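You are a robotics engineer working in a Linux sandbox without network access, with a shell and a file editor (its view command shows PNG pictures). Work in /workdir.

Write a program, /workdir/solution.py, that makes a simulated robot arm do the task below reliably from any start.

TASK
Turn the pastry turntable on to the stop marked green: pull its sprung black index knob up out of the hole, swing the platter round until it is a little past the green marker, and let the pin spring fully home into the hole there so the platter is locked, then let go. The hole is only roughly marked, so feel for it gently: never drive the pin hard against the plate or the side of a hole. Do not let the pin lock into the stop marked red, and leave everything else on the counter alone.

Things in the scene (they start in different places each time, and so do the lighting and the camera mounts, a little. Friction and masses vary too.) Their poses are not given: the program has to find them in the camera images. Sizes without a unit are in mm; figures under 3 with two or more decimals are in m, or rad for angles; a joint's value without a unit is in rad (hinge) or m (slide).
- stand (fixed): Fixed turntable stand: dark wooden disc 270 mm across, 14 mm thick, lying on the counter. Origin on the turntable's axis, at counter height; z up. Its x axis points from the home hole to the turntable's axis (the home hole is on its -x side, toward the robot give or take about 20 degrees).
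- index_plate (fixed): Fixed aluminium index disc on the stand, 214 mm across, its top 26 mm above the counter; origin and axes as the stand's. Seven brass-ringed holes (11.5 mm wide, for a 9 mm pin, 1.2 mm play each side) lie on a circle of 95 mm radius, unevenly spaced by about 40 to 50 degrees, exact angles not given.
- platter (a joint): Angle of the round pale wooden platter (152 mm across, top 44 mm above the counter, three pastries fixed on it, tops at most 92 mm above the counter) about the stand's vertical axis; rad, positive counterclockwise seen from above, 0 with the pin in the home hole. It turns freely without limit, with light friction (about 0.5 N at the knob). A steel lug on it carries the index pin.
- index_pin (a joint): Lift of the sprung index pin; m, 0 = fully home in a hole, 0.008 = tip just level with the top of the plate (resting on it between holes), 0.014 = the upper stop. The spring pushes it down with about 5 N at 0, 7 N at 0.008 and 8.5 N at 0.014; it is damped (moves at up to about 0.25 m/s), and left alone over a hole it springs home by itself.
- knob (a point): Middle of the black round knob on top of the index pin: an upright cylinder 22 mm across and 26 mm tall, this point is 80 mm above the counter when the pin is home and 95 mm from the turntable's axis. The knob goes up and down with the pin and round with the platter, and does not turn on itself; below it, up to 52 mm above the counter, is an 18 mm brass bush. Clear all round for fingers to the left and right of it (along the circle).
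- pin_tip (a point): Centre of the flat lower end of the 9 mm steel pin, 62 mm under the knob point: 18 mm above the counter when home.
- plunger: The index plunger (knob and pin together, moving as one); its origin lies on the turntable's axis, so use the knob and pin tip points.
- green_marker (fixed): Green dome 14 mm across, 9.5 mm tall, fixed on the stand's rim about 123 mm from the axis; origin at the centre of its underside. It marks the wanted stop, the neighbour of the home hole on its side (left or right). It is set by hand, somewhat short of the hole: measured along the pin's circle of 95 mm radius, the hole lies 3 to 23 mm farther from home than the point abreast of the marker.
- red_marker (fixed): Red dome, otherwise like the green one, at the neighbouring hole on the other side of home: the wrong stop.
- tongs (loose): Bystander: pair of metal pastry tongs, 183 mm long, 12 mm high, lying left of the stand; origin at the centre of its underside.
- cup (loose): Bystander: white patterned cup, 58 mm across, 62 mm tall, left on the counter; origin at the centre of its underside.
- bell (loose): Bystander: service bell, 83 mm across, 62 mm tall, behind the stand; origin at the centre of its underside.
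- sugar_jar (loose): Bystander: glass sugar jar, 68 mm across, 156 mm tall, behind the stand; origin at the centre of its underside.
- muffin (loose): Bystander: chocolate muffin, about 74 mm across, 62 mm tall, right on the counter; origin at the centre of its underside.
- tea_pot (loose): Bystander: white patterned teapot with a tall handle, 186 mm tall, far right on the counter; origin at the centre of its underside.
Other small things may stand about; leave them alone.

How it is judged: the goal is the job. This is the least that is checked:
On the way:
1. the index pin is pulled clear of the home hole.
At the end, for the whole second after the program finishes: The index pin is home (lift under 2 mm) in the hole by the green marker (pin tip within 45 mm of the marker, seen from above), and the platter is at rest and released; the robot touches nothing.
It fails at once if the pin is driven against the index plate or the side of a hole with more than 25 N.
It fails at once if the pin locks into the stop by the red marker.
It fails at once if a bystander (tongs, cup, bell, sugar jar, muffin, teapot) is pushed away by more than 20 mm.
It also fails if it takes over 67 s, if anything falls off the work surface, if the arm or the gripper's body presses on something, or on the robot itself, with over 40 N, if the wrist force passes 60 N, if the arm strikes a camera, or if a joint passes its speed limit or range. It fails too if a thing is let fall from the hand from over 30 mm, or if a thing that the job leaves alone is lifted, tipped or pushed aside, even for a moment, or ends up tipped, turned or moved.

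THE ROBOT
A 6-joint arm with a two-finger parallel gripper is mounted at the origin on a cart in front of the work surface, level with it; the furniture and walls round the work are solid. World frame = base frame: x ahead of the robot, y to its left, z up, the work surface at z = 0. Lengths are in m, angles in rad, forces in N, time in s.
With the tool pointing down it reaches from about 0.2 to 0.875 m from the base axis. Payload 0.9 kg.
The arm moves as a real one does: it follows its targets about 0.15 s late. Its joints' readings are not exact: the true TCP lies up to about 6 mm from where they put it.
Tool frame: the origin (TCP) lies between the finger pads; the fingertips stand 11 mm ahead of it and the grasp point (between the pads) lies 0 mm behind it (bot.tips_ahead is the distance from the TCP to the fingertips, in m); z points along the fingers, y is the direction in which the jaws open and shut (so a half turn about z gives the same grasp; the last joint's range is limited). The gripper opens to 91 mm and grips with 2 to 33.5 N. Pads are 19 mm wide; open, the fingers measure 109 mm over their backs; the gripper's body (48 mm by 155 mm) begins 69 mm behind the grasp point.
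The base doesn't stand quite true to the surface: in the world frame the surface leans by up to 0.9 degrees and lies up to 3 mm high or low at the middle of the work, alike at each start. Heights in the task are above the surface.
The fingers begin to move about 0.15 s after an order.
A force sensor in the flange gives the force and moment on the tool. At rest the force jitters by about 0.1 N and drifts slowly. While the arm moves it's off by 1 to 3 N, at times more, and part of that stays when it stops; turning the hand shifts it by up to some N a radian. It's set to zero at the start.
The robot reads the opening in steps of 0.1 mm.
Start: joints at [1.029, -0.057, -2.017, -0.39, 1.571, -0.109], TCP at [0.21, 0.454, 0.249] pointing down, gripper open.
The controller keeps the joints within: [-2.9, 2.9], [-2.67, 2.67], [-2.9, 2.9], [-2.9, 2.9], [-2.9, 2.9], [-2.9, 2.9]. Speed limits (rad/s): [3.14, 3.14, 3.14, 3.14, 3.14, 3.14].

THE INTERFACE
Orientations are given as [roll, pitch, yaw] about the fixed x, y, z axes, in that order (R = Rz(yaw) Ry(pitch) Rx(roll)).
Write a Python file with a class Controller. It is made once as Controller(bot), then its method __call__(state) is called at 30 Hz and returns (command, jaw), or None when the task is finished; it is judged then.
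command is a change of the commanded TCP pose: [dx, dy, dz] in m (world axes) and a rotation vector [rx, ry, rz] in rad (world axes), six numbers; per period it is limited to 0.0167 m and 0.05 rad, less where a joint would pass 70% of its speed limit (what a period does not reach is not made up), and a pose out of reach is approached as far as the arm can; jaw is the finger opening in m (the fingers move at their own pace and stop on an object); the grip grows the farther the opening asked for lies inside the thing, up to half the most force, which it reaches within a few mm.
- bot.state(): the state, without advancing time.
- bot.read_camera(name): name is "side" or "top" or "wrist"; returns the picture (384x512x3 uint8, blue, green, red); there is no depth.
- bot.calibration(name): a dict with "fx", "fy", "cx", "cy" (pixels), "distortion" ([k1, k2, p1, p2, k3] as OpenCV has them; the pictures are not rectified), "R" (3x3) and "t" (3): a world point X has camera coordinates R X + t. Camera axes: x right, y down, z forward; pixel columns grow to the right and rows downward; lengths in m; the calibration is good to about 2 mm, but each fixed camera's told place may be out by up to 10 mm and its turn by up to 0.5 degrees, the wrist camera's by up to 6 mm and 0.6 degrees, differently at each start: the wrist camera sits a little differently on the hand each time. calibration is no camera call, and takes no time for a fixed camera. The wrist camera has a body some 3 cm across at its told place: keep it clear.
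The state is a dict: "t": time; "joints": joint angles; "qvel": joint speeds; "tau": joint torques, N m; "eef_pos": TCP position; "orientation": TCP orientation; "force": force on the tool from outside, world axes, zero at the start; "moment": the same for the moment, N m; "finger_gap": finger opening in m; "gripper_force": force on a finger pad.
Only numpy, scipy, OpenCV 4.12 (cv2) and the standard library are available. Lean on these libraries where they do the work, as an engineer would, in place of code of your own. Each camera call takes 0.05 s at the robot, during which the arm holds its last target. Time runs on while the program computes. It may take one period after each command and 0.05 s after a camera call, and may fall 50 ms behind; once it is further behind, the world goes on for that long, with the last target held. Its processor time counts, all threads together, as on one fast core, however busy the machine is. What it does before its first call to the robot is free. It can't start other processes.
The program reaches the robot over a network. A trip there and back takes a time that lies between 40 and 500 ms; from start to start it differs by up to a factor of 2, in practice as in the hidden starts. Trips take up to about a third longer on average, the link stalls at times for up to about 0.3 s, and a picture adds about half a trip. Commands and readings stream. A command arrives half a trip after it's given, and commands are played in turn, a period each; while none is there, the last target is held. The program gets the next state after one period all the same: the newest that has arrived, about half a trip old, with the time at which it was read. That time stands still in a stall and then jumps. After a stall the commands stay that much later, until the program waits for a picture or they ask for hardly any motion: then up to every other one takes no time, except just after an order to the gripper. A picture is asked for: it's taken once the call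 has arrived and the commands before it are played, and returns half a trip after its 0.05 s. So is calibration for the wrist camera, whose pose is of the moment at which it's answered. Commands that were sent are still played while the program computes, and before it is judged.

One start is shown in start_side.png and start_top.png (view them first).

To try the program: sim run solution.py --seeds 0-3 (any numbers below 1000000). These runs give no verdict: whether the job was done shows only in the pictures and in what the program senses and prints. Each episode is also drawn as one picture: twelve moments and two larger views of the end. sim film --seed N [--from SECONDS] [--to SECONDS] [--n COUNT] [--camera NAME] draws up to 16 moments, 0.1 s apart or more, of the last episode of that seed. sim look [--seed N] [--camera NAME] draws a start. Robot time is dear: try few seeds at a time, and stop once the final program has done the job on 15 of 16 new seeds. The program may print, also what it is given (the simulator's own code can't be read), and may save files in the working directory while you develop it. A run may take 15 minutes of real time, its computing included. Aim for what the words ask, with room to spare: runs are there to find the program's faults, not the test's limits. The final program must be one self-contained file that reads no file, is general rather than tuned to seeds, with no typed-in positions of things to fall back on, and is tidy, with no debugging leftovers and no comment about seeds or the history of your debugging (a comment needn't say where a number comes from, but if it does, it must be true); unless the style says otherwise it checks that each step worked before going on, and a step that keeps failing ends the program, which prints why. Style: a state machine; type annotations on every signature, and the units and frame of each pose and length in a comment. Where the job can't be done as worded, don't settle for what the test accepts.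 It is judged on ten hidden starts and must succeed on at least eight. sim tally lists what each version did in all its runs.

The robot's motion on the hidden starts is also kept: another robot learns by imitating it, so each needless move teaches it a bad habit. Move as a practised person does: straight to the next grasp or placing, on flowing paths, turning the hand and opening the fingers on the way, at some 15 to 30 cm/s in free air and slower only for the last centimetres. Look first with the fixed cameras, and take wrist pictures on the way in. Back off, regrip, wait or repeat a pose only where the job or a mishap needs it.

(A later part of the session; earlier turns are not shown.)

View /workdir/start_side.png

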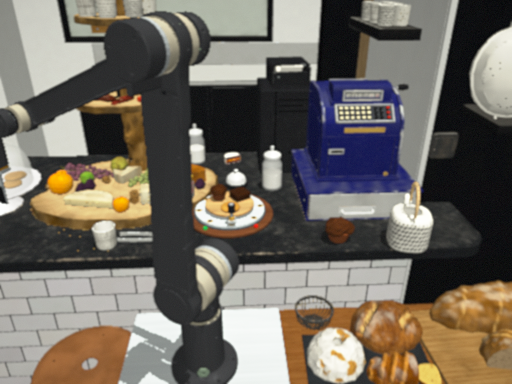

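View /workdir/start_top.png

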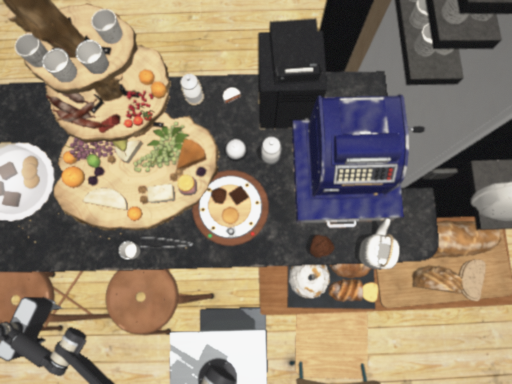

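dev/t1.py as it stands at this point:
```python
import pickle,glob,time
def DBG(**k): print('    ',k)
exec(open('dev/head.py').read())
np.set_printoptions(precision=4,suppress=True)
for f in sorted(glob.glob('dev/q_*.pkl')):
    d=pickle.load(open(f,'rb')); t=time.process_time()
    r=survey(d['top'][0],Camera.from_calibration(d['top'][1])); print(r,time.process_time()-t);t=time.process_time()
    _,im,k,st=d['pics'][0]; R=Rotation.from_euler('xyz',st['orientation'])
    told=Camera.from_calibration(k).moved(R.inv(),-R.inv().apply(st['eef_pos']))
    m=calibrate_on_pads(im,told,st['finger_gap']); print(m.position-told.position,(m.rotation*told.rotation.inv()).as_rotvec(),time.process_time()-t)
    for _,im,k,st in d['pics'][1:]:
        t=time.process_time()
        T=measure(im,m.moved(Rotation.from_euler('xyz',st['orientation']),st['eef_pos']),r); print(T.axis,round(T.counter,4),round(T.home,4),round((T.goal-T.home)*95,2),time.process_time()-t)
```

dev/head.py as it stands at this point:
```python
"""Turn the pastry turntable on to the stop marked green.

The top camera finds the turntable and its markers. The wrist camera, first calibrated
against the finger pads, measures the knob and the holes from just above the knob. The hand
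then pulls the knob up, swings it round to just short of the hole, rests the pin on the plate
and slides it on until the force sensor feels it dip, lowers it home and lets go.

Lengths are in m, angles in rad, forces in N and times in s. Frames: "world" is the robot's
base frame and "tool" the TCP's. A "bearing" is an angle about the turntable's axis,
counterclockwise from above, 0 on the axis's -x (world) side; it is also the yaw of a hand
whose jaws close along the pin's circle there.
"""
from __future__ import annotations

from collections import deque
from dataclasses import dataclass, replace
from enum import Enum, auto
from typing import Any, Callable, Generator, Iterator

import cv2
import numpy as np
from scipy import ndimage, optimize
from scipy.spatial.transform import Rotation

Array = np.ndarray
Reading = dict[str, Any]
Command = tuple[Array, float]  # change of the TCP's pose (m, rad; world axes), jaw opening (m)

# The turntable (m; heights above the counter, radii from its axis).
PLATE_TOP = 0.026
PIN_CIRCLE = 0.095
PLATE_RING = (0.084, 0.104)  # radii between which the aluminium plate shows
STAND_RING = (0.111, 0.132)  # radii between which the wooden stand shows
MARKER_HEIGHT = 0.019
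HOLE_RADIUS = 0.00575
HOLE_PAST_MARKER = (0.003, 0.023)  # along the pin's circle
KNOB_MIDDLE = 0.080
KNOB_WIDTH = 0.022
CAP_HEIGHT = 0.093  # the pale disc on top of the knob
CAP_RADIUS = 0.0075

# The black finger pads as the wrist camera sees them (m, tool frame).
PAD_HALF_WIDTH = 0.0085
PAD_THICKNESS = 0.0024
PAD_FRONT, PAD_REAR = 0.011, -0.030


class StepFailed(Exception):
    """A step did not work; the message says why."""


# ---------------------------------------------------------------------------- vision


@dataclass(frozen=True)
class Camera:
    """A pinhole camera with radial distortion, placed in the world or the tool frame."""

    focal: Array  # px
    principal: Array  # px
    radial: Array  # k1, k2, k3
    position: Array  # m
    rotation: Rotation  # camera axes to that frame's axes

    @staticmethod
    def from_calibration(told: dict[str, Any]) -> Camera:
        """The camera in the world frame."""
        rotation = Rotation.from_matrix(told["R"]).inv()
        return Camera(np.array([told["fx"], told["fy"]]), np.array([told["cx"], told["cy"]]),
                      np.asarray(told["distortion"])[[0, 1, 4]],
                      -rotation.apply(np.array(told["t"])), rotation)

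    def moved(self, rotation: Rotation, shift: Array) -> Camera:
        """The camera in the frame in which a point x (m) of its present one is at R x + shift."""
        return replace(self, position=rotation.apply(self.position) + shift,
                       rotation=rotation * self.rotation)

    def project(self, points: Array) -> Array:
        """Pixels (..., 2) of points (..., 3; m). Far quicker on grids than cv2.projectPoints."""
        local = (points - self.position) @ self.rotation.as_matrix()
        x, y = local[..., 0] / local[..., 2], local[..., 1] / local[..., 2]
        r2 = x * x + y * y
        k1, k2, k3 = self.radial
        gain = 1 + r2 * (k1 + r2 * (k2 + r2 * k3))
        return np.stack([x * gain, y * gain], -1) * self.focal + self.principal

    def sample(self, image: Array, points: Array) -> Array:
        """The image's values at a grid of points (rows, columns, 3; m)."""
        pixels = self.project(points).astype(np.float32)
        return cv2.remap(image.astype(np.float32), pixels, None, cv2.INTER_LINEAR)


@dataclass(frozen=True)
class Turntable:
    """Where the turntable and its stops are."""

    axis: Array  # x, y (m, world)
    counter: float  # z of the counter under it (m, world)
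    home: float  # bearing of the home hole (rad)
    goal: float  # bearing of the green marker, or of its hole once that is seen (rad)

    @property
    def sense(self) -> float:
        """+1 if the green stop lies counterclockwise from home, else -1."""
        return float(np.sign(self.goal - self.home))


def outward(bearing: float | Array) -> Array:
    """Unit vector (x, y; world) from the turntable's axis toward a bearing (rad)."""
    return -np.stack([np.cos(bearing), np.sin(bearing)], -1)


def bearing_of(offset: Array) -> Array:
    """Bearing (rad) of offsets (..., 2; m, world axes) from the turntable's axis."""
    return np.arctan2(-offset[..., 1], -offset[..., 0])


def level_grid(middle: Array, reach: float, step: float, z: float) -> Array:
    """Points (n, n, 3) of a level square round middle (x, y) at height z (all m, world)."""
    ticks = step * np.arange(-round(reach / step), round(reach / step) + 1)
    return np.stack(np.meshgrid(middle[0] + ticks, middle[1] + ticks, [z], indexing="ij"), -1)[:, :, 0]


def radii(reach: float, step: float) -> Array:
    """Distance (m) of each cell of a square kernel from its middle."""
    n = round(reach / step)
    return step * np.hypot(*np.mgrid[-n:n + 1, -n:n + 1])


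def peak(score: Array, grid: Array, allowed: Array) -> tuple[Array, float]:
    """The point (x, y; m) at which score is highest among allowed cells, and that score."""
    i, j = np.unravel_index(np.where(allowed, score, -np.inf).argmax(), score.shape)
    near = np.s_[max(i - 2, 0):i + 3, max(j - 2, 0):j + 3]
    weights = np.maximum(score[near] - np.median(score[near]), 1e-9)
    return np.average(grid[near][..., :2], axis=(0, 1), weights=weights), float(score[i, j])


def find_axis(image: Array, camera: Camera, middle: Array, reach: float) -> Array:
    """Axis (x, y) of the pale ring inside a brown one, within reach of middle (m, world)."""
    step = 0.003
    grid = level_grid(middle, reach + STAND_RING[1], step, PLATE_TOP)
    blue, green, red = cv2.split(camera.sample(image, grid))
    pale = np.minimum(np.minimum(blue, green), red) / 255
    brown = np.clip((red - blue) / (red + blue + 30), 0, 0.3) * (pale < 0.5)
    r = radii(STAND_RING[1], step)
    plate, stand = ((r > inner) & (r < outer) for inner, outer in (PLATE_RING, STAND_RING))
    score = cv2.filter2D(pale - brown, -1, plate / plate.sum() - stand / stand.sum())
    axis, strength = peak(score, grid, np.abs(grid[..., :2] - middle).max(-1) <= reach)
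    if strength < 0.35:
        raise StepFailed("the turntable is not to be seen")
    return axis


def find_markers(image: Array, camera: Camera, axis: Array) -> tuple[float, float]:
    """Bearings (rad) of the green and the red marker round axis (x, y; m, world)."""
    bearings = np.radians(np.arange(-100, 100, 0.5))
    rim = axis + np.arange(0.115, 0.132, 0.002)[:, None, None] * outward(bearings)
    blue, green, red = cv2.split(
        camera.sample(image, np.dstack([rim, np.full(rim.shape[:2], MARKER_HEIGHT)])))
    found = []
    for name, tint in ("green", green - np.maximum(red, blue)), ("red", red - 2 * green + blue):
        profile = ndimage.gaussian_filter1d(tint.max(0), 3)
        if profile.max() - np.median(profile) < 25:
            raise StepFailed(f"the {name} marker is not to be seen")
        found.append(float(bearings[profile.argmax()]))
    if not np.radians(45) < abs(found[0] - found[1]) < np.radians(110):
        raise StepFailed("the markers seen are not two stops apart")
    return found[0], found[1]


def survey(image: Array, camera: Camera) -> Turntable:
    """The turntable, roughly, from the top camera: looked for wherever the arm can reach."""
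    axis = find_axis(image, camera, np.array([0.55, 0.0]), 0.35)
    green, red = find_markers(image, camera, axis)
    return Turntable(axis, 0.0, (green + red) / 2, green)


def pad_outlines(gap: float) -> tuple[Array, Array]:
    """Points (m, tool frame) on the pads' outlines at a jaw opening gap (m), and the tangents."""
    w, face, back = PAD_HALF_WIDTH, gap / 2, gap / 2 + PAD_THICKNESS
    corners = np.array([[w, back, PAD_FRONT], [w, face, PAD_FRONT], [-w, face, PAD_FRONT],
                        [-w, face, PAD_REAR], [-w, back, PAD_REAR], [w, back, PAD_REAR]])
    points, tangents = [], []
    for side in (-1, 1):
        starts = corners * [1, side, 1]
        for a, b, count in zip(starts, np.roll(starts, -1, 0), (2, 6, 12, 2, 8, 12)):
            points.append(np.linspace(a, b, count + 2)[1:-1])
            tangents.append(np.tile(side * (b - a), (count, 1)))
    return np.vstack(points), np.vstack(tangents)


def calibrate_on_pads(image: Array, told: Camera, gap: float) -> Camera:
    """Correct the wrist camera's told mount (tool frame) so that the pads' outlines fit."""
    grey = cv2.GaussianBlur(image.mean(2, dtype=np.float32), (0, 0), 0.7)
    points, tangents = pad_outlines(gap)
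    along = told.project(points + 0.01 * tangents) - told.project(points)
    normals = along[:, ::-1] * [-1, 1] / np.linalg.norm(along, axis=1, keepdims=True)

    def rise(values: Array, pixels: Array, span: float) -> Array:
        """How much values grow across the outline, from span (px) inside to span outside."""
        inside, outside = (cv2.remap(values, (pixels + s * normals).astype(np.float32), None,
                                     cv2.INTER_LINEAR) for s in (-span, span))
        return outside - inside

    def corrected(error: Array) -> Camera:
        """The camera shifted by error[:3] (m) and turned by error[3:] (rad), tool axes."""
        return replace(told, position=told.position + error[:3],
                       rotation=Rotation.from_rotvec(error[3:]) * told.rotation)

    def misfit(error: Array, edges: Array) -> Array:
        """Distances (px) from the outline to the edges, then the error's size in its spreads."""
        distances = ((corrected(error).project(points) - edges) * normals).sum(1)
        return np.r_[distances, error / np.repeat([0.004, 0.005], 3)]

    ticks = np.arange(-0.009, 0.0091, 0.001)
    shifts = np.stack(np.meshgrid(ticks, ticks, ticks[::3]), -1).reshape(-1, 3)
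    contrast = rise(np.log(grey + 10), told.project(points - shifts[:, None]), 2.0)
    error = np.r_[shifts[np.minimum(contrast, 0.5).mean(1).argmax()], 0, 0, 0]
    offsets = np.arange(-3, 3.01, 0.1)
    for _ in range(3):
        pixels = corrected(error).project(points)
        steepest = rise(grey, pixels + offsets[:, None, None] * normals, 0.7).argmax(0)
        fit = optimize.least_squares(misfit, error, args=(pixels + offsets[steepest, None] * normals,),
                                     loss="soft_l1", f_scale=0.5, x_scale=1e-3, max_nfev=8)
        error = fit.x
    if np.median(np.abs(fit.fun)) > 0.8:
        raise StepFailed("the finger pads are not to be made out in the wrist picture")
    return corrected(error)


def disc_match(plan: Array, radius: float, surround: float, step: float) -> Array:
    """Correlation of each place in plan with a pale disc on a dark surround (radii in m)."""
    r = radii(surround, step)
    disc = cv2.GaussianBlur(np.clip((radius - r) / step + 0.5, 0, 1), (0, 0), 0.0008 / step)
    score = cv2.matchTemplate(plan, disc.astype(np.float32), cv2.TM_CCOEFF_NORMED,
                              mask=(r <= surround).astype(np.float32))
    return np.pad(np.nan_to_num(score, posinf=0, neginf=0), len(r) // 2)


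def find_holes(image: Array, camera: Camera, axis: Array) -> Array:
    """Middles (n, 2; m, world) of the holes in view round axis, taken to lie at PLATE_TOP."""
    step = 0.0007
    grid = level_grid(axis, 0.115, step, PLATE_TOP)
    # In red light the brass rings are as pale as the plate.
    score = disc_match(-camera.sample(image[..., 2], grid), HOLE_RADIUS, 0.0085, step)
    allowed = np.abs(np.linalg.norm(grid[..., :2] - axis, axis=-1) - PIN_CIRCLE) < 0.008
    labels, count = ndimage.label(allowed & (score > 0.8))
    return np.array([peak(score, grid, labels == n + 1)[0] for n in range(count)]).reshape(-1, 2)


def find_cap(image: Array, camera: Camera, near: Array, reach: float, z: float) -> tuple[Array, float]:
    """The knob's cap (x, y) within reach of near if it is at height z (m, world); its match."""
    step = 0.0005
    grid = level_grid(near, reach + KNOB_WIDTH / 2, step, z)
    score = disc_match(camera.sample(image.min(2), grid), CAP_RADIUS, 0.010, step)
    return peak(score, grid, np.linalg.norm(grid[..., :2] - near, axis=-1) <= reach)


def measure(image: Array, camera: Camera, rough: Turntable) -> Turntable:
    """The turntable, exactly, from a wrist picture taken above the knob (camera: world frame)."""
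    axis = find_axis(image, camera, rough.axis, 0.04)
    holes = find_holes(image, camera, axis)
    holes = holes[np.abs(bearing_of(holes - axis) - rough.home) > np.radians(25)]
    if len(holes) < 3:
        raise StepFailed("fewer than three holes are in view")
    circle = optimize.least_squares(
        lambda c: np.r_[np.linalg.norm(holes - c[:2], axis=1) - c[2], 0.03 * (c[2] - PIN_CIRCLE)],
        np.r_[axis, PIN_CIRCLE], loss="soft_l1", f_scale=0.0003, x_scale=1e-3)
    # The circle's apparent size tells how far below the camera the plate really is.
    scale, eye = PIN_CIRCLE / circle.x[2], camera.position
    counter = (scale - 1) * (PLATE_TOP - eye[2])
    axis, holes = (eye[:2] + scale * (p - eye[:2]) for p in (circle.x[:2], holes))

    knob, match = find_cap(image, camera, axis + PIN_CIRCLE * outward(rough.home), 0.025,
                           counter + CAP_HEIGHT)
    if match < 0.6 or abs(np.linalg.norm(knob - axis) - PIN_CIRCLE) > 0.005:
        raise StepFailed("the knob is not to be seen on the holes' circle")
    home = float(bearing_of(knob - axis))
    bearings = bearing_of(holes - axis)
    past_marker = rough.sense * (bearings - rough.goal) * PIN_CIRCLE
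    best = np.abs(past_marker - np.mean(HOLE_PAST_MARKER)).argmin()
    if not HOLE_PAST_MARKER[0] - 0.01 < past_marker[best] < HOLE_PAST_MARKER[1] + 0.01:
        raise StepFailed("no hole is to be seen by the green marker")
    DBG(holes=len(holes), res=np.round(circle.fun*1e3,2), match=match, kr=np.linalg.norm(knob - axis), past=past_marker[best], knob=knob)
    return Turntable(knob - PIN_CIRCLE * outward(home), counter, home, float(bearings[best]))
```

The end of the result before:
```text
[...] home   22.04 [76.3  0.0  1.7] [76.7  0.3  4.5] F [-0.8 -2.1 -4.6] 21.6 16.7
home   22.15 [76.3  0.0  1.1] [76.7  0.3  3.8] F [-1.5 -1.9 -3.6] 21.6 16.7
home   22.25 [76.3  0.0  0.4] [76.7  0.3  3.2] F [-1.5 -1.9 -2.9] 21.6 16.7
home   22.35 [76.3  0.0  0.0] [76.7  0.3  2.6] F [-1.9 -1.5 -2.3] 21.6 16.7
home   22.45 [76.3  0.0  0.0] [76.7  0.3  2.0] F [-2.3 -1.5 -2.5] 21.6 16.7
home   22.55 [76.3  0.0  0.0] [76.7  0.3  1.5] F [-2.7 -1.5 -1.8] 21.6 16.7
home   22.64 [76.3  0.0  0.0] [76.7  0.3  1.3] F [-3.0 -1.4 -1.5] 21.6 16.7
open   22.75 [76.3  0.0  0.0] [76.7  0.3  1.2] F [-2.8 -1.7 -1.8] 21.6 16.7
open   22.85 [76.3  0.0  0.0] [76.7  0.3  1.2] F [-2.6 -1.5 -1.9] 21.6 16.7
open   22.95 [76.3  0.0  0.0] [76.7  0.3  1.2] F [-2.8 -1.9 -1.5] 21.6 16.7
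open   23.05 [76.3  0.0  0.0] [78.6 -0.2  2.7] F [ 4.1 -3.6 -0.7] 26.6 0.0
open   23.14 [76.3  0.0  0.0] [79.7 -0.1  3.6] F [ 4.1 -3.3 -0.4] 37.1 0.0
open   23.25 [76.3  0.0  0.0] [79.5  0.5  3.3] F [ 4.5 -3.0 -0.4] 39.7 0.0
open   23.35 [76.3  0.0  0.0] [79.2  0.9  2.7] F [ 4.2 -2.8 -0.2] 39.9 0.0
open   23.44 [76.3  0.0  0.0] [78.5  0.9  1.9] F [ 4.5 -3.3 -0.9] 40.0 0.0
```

```bash
cd /workdir; cat > dev/tail.py <<'E'


# ---------------------------------------------------------------------------- motion


class State(Enum):
    SURVEY = auto()
    APPROACH = auto()
    LOOK = auto()
    GRASP = auto()
    PULL = auto()
    SWING = auto()
    LOWER = auto()
    SLIDE = auto()
    RELEASE = auto()
    BACK_OFF = auto()
    DONE = auto()


Step = Generator[Command, None, State]  # yields a command per period, returns the next state


def hand_down(yaw: float) -> Rotation:
    """Orientation (world) of the hand pointing down at a yaw (rad)."""
    return Rotation.from_euler("xyz", [np.pi, 0.0, yaw])


def ease(duration: float, ramp: float) -> Array:
    """Share of a move done after each period; the speed ramps up and down over ramp (s)."""
    t = np.linspace(0, duration, round(duration / PERIOD) + 2)[1:-1]
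    speed = np.sin(np.pi / 2 * np.minimum(np.minimum(t, duration - t) / ramp, 1)) ** 2
    return np.cumsum(speed) / speed.sum()


class Controller:
    """The state machine: each state is a method of the same name."""

    def __init__(self, bot: Any) -> None:
        self.bot = bot
        self.state = State.SURVEY
        self.failures = 0
        self.readings: deque[Reading] = deque(maxlen=8)
        self.position = np.zeros(3)  # commanded TCP position (m, world)
        self.rotation = Rotation.identity()  # commanded TCP orientation (world)
        self.jaw = JAW_OPEN  # commanded opening (m)
        self.mount: Camera  # the wrist camera (tool frame)
        self.table: Turntable
        self.stops: tuple[float, float]  # bearings of home and the green hole (rad)
        # The commanded pose while the knob is held (m): along the pin's circle from home toward
        # green, from the turntable's axis, and above the height at which it was gripped.
        self.travel, self.radius, self.lift = 0.0, PIN_CIRCLE, 0.0
        self.grip_height = 0.0  # z of the TCP when it gripped the knob (m, world)
        self.free_force = np.zeros(3)  # the sensor's reading with nothing touched (N, world)
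        self.hanging_force = 0.0  # its z with the pin hanging clear, less the spring's pull (N)
        self.heading = 1.0  # the way of the search for the hole: +1 on, -1 back
        self.sweeps = 0
        self.landings = 0
        self.program = self.run()

    def __call__(self, reading: Reading) -> Command | None:
        self.readings.append(reading)
        return next(self.program, None)

    def run(self) -> Iterator[Command]:
        """Step through the states; a failed step is tried again while the pin is still home."""
        while self.state is not State.DONE:
            try:
                self.state = yield from getattr(self, self.state.name.lower())()
            except StepFailed as failure:
                self.failures += 1
                retry = self.retry_state()
                print(f"{self.state.name} failed: {failure}; "
                      + ("trying again" if retry else "giving up"))
                if retry is None and self.state not in (State.SURVEY, State.APPROACH, State.LOOK):
                    yield from self.let_go()
                self.state = retry or State.DONE

    def retry_state(self) -> State | None:
        """The state in which to take up again after the present one has failed, if any."""
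        if self.failures >= MAX_FAILURES:
            return None
        if self.state in (State.SURVEY, State.LOOK):
            return self.state
        if self.state in (State.GRASP, State.PULL, State.SWING) and self.felt_travel() < 0.004:
            return State.BACK_OFF
        return None

    # What the robot senses.

    @property
    def reading(self) -> Reading:
        return self.readings[-1]

    def force(self, count: int = 3) -> Array:
        """Force on the tool (N, world axes), averaged over the last count readings."""
        return np.mean([r["force"] for r in list(self.readings)[-count:]], 0) - self.free_force

    def felt_lift(self) -> float:
        """How far (m) the hand has raised the knob."""
        return float(self.reading["eef_pos"][2] - self.grip_height)

    def felt_travel(self) -> float:
        """How far (m) the hand has come along the pin's circle from home toward green."""
        bearing = bearing_of(self.reading["eef_pos"][:2] - self.table.axis)
        return float(self.table.sense * (bearing - self.table.home) * PIN_CIRCLE)

    def spring_pull(self) -> float:
        """The spring's pull (N) at the present lift."""
        return SPRING_PRELOAD + SPRING_RATE * self.felt_lift()

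    def support(self) -> float:
        """The force (N) with which something other than the hand holds the pin up."""
        return float(self.force()[2] + self.spring_pull() - self.hanging_force)

    def check_hold(self) -> None:
        """Fail if the knob is out of the fingers or something resists it along the circle."""
        if abs(self.reading["finger_gap"] - KNOB_WIDTH) > 0.002:
            raise StepFailed("the knob has slipped out of the fingers")
        tangent = outward(self.table.home + self.table.sense * self.felt_travel() / PIN_CIRCLE + np.pi / 2)
        if abs(self.force()[:2] @ tangent) > SIDE_FORCE_LIMIT:
            raise StepFailed("the platter does not give way")

    # How the robot moves.

    def rebase(self) -> None:
        """Take the pose that the resting arm reports as the commanded one."""
        self.readings.append(self.bot.state())
        self.position = np.array(self.reading["eef_pos"])
        self.rotation = Rotation.from_euler("xyz", self.reading["orientation"])

    def command(self, position: Array, rotation: Rotation) -> Command:
        """The command that takes the TCP to a pose (m, world)."""
        change = np.r_[position - self.position, (rotation * self.rotation.inv()).as_rotvec()]
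        self.position, self.rotation = position, rotation
        return change, self.jaw

    def hold(self, duration: float) -> Iterator[Command]:
        """Keep still for duration (s)."""
        for _ in range(round(duration / PERIOD)):
            yield np.zeros(6), self.jaw

    def until(self, done: Callable[[], bool], problem: str) -> Iterator[Command]:
        """Keep still until done(); fail with problem if that takes too long."""
        for command in self.hold(PATIENCE):
            if done():
                return
            yield command
        raise StepFailed(problem)

    def move(self, position: Array, rotation: Rotation, speed: float, ramp: float,
             force_limit: float = np.inf) -> Iterator[Command]:
        """Go straight to a pose (m, world) at up to speed (m/s), within force_limit (N)."""
        start, attitude = self.position, self.rotation
        turn = (rotation * attitude.inv()).as_rotvec()
        for share in ease(max(np.linalg.norm(position - start) / speed, ramp) + ramp, ramp):
            if np.linalg.norm(self.force()) > force_limit:
                raise StepFailed("the hand has met something on its way")
            yield self.command(start + share * (position - start),
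                               Rotation.from_rotvec(share * turn) * attitude)

    def over_home(self, height: float) -> tuple[Array, Rotation]:
        """The TCP's pose (m, world) over the home hole at height (m) above the counter."""
        table = self.table
        return (np.r_[table.axis + PIN_CIRCLE * outward(table.home), table.counter + height],
                hand_down(table.home))

    def carry(self) -> Command:
        """The command that takes the held knob to self.travel and self.lift, turning with it.

        The platter fixes the knob's radius, so the commanded one yields to the measured one.
        """
        self.check_hold()
        table = self.table
        felt_radius = np.linalg.norm(self.reading["eef_pos"][:2] - table.axis)
        self.radius += (felt_radius - self.radius) * PERIOD / 0.25
        self.radius = float(np.clip(self.radius, PIN_CIRCLE - 0.003, PIN_CIRCLE + 0.003))
        bearing = table.home + table.sense * self.travel / PIN_CIRCLE
        return self.command(
            np.r_[table.axis + self.radius * outward(bearing), self.grip_height + self.lift],
            hand_down(bearing))

    def let_go(self) -> Iterator[Command]:
        """Stop pushing, open the fingers and rise clear of the knob."""
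        self.jaw = JAW_OPEN
        yield from self.move(np.array(self.reading["eef_pos"]), self.rotation, FREE_SPEED, 0.1)
        yield from self.hold(0.4)
        yield from self.rise()

    def rise(self) -> Iterator[Command]:
        """Go straight up to the height from which the knob is looked at."""
        above = np.r_[self.position[:2], self.table.counter + LOOK_HEIGHT]
        yield from self.move(above, self.rotation, NEAR_SPEED, 0.35)

    # The states.

    def survey(self) -> Step:
        """Find the turntable with the top camera and calibrate the wrist camera."""
        top = Camera.from_calibration(self.bot.calibration("top"))
        self.table = locate(self.bot.read_camera("top"), top)
        image = self.bot.read_camera("wrist")
        told = Camera.from_calibration(self.bot.calibration("wrist"))
        self.rebase()
        to_tool = self.rotation.inv()
        self.mount = calibrate_on_pads(image, told.moved(to_tool, -to_tool.apply(self.position)),
                                       self.reading["finger_gap"])
        yield from self.hold(PERIOD)
        return State.APPROACH

    def approach(self) -> Step:
        """Go to just above the knob, turning the hand and narrowing the jaws on the way."""
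        yield from self.move(*self.over_home(LOOK_HEIGHT), FREE_SPEED, 0.7, force_limit=20.0)
        return State.LOOK

    def look(self) -> Step:
        """Measure the knob and the green hole with the wrist camera."""
        yield from self.hold(0.25)
        image = self.bot.read_camera("wrist")
        self.rebase()
        self.free_force = np.array(self.reading["force"])
        self.table = measure(image, self.mount.moved(self.rotation, self.position), self.table)
        return State.GRASP

    def grasp(self) -> Step:
        """Go down round the knob and grip it."""
        yield from self.move(*self.over_home(GRIP_HEIGHT), NEAR_SPEED, 0.45, force_limit=10.0)
        self.jaw = JAW_SHUT
        yield from self.until(lambda: self.reading["gripper_force"] > 8.0, "nothing was gripped")
        self.check_hold()
        self.grip_height = float(self.position[2])
        self.travel, self.radius, self.lift = 0.0, PIN_CIRCLE, 0.0
        return State.PULL

    def pull(self) -> Step:
        """Pull the pin up until it is clear of the plate, with the spring's pull on the hand."""
        for share in ease(0.6, 0.3):
            self.lift = share * CARRY_LIFT
            yield self.carry()
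        yield from self.until(lambda: self.felt_lift() > PLATE_LIFT + 0.001, "the knob does not rise")
        if self.force()[2] > -0.5 * SPRING_PRELOAD:
            raise StepFailed("the spring's pull is not felt")
        return State.SWING

    def swing(self) -> Step:
        """Swing the platter past the green marker, to the near edge of its hole."""
        for share in ease(1.7, 0.8):
            self.travel = share * (self.table.stroke - AIM_SHORT)
            yield self.carry()
        self.hanging_force = float(self.force(8)[2] + self.spring_pull())
        return State.LOWER

    def lower(self) -> Step:
        """Let the pin down until it is home, or until it comes to rest on the plate."""
        for _ in range(round(2 * PATIENCE / PERIOD)):
            lift, supported = self.felt_lift(), self.support() > TOUCH_FORCE
            if lift < 0.001 or (supported and lift < 0.002):
                return State.RELEASE
            if supported and lift > ENGAGED_LIFT:
                return State.SLIDE
            speed = LOWER_SPEED if lift > ENGAGED_LIFT else 1.5 * LOWER_SPEED
            floor = max(lift - LEAD, -0.001)
            self.lift = max(self.lift - speed * PERIOD, min(floor, self.lift))
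            yield self.carry()
        raise StepFailed("the pin does not go home")

    def slide(self) -> Step:
        """Slide the pin lightly over the plate until it dips and hangs on the hand again."""
        self.landings += 1
        if self.landings > MAX_LANDINGS:
            raise StepFailed("the pin keeps coming down beside the hole")
        level = self.felt_lift()
        for _ in range(round(6 * PATIENCE / PERIOD)):
            travel, support = self.felt_travel(), self.support()
            if support < 0.5 * TOUCH_FORCE and self.felt_lift() < level - 0.0005:
                self.travel = travel + self.heading * HOLE_PLAY
                return State.LOWER
            if self.heading * (travel - self.table.stroke) > SEARCH_REACH * (1 + self.sweeps / 2):
                self.heading, self.sweeps = -self.heading, self.sweeps + 1
            if self.heading * (self.travel - travel) < LEAD:
                self.travel += self.heading * SLIDE_SPEED * PERIOD
            wanted = level + PRESS_COMPLIANCE * (support - PRESS_FORCE)
            self.lift += 0.3 * (wanted - self.lift)
            yield self.carry()
        raise StepFailed("no hole is to be felt by the green marker")

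    def release(self) -> Step:
        """Let go of the locked platter and withdraw."""
        if abs(self.felt_travel() - self.table.stroke) > 3 * SEARCH_REACH:
            raise StepFailed("the pin is home, but not at the green stop")
        self.jaw = JAW_OPEN
        yield from self.until(lambda: self.reading["finger_gap"] > KNOB_WIDTH + 0.003,
                              "the fingers do not open")
        yield from self.rise()
        print("The pin is home in the green stop.")
        return State.DONE

    def back_off(self) -> Step:
        """After a mishap at the home hole, let go and return to look again."""
        yield from self.let_go()
        return State.APPROACH
E
python - <<'E'
h=open('dev/head.py').read()
h=h.replace('def survey(image','def locate(image')
h=h.replace('''        return float(np.sign(self.goal - self.home))
''','''        return float(np.sign(self.goal - self.home))

    @property
    def stroke(self) -> float:
        """The way (m) from home to goal along the pin's circle."""
        return abs(self.goal - self.home) * PIN_CIRCLE
''')
h=h.replace("KNOB_MIDDLE = 0.080\n","")
h=h.replace("HOLE_RADIUS = 0.00575\n","HOLE_RADIUS = 0.00575\nHOLE_PLAY = 0.0012  # of the pin in a hole, each side\n")
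h=h.replace('''CAP_RADIUS = 0.0075
''','''CAP_RADIUS = 0.0075
PLATE_LIFT = 0.008  # lift of the pin when it rests on the plate
SPRING_PRELOAD = 5.0  # N
SPRING_RATE = 250.0  # N/m
''')
h=h.replace('''PAD_FRONT, PAD_REAR = 0.011, -0.030
''','''PAD_FRONT, PAD_REAR = 0.011, -0.030

# The motion.
PERIOD = 1 / 30  # s
LOOK_HEIGHT = 0.135  # m, TCP above the counter for the wrist picture
GRIP_HEIGHT = 0.078  # m, TCP above the counter on the knob
JAW_OPEN, JAW_SHUT = 0.045, 0.017  # m
CARRY_LIFT = 0.013  # m, lift of the pin during the swing
ENGAGED_LIFT = 0.0045  # m, below this lift the pin can only be in a hole
AIM_SHORT = 0.003  # m, the swing ends this far before the hole, so the search has a known way
SEARCH_REACH = 0.005  # m, the search first turns back this far past where the hole was seen
LEAD = 0.0035  # m, while feeling, the command runs at most this far ahead of the hand
FREE_SPEED, NEAR_SPEED, LOWER_SPEED, SLIDE_SPEED = 0.28, 0.12, 0.008, 0.004  # m/s
TOUCH_FORCE = 3.5  # N, support under the pin that counts as resting on something
PRESS_FORCE = 6.0  # N, of the pin on the plate while sliding: less than the spring's own
PRESS_COMPLIANCE = 0.0002  # m/N
SIDE_FORCE_LIMIT = 17.0  # N, along the pin's circle, the sensor's shift on turning included
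PATIENCE = 2.5  # s
MAX_FAILURES = 4
MAX_LANDINGS = 6
''')
t=open('dev/tail.py').read().replace("        self.stops: tuple[float, float]  # bearings of home and the green hole (rad)\n","")
s=''.join(l for l in (h+t).splitlines(True) if 'DBG(' not in l)
open('solution.py','w').write(s)
E
cat > dev/wrap.py <<'E'

import pickle as _p, time as _t
_Base=Controller
class _Bot:
    def __init__(s,b): s.b=b; s.pics=[]
    def __getattr__(s,n): return getattr(s.b,n)
    def read_camera(s,n):
        im=s.b.read_camera(n); s.pics.append((n,im,s.b.state())); return im
    def calibration(s,n):
        k=s.b.calibration(n); s.pics.append(('cal'+n,k,None)); return k
class Controller(_Base):
    def __init__(s,bot):
        super().__init__(_Bot(bot)); s.log=[]; s.last=None
    def __call__(s,r):
        c=super().__call__(r)
        held=s.state.value>=State.GRASP.value
        row=(s.state.name,r,s.position.copy(),(s.travel,s.radius-.095,s.lift),(s.felt_travel(),s.felt_lift(),s.support()) if held else None)
        s.log.append(row)
        if s.state!=s.last:
            s.last=s.state
            print('%-8s t=%.2f'%(s.state.name,r['t']),'' if s.state.value<=State.GRASP.value else 'dtravel %.1f lift %.1f sup %.1f'%((row[4][0]-s.table.stroke)*1e3,row[4][1]*1e3,row[4][2]))
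        if c is None:
            n='/workdir/dev/r_%d.pkl'%(_t.time()*1000); print(n[9:],'stroke %.1f'%(s.table.stroke*s.table.sense*1e3))
            _p.dump((s.log,s.table.__dict__,s.free_force,s.bot.pics),open(n,'wb'))
        return c
E
cat > dev/show.py <<'E'
import pickle,glob,sys,numpy as np
np.set_printoptions(precision=1,suppress=True,floatmode='fixed',linewidth=200)
for f in sys.argv[2:]:
    L,T,f0,im=pickle.load(open(f,'rb')); sg=np.sign(T['goal']-T['home']); print(f,abs(T['goal']-T['home'])*95)
    for tag,st,p,q,m in L[::int(sys.argv[1])]:
        if m is None: continue
        o=st['eef_pos'][:2]-T['axis']; r=o/np.linalg.norm(o); t=sg*np.array([-r[1],r[0]]); F=st['force']-f0
        print('%-7s %5.2f'%(tag,st['t']),np.array(q)*1e3,np.array([m[0],np.linalg.norm(o)-.095,m[1]])*1e3,'F',np.array([F[:2]@t,F[:2]@r,F[2]]),'s%.1f %.1f'%(m[2],st['finger_gap']*1e3))
E
cat solution.py dev/wrap.py > dev/logged.py; sim run dev/logged.py --seeds 2-5
```

```text
seed 2: ran (12.67 s)
  peaks (forces smoothed over 0.04 s; joint_speed as a share of its limit): {'wrist_N': 11.04, 'joint_speed': 0.29}
  printed:
    SURVEY   t=0.00 
    APPROACH t=0.59 
    LOOK     t=3.49 
    GRASP    t=3.76 
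    PULL     t=5.50 dtravel -76.3 lift 0.1 sup 4.8
    SWING    t=6.33 dtravel -78.8 lift 9.3 sup -1.7
    LOWER    t=8.03 dtravel -11.1 lift 8.2 sup 0.2
    RELEASE  t=10.03 dtravel -2.2 lift 0.9 sup -0.1
    The pin is home in the green stop.
    DONE     t=11.22 dtravel -2.6 lift 41.7 sup 15.8
    dev/r_1799217349283.pkl stroke 76.4
seed 3: ran (12.82 s)
  peaks (forces smoothed over 0.04 s; joint_speed as a share of its limit): {'wrist_N': 11.23, 'joint_speed': 0.3}
  printed:
    SURVEY   t=0.00 
    APPROACH t=0.64 
    LOOK     t=3.56 
    GRASP    t=3.84 
    PULL     t=5.62 dtravel -77.1 lift 0.2 sup 4.8
    SWING    t=6.42 dtravel -78.7 lift 9.6 sup -1.8
    LOWER    t=8.12 dtravel -12.1 lift 9.0 sup -0.1
    RELEASE  t=10.08 dtravel -1.9 lift 1.0 sup 0.3
    The pin is home in the green stop.
    DONE     t=11.32 dtravel -2.8 lift 38.9 sup 14.3
    dev/r_1799217344519.pkl stroke 76.9
seed 4: ran (13.77 s)
  peaks (forces smoothed over 0.04 s; joint_speed as a share of its limit): {'wrist_N': 11.7, 'joint_speed': 0.36}
  printed:
    SURVEY   t=0.00 
    APPROACH t=0.52 
    LOOK     t=3.52 
    GRASP    t=3.77 
    PULL     t=5.51 dtravel -67.8 lift 0.2 sup 5.4
    SWING    t=6.34 dtravel -65.2 lift 9.2 sup -0.6
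    LOWER    t=8.03 dtravel -7.7 lift 10.7 sup -0.1
    SLIDE    t=8.84 dtravel -4.4 lift 8.3 sup 4.8
    LOWER    t=10.01 dtravel -0.1 lift 7.1 sup 0.4
    RELEASE  t=11.13 dtravel 1.7 lift 0.8 sup 0.8
    The pin is home in the green stop.
    DONE     t=12.34 dtravel 0.8 lift 44.2 sup 17.0
    dev/r_1799217347144.pkl stroke -67.9
seed 5: ran (12.02 s)
  peaks (forces smoothed over 0.04 s; joint_speed as a share of its limit): {'wrist_N': 11.26, 'joint_speed': 0.31}
  printed:
    SURVEY   t=0.00 
    APPROACH t=0.47 
    LOOK     t=3.20 
    GRASP    t=3.48 
    PULL     t=5.10 dtravel -77.0 lift 0.2 sup 5.5
    SWING    t=5.87 dtravel -79.3 lift 9.1 sup 0.1
    LOWER    t=7.58 dtravel -10.3 lift 8.4 sup -0.3
    RELEASE  t=9.44 dtravel -2.0 lift 0.6 sup 0.8
    The pin is home in the green stop.
    DONE     t=10.60 dtravel -2.8 lift 43.8 sup 16.5
    dev/r_1799217343871.pkl stroke 76.9
seed 2 drawn, picture: /workdir/pics/film_15_2.png
seed 3 drawn, picture: /workdir/pics/film_15_3.png
seed 4 drawn, picture: /workdir/pics/film_15_4.png
seed 5 drawn, picture: /workdir/pics/film_15_5.png
4 run
```

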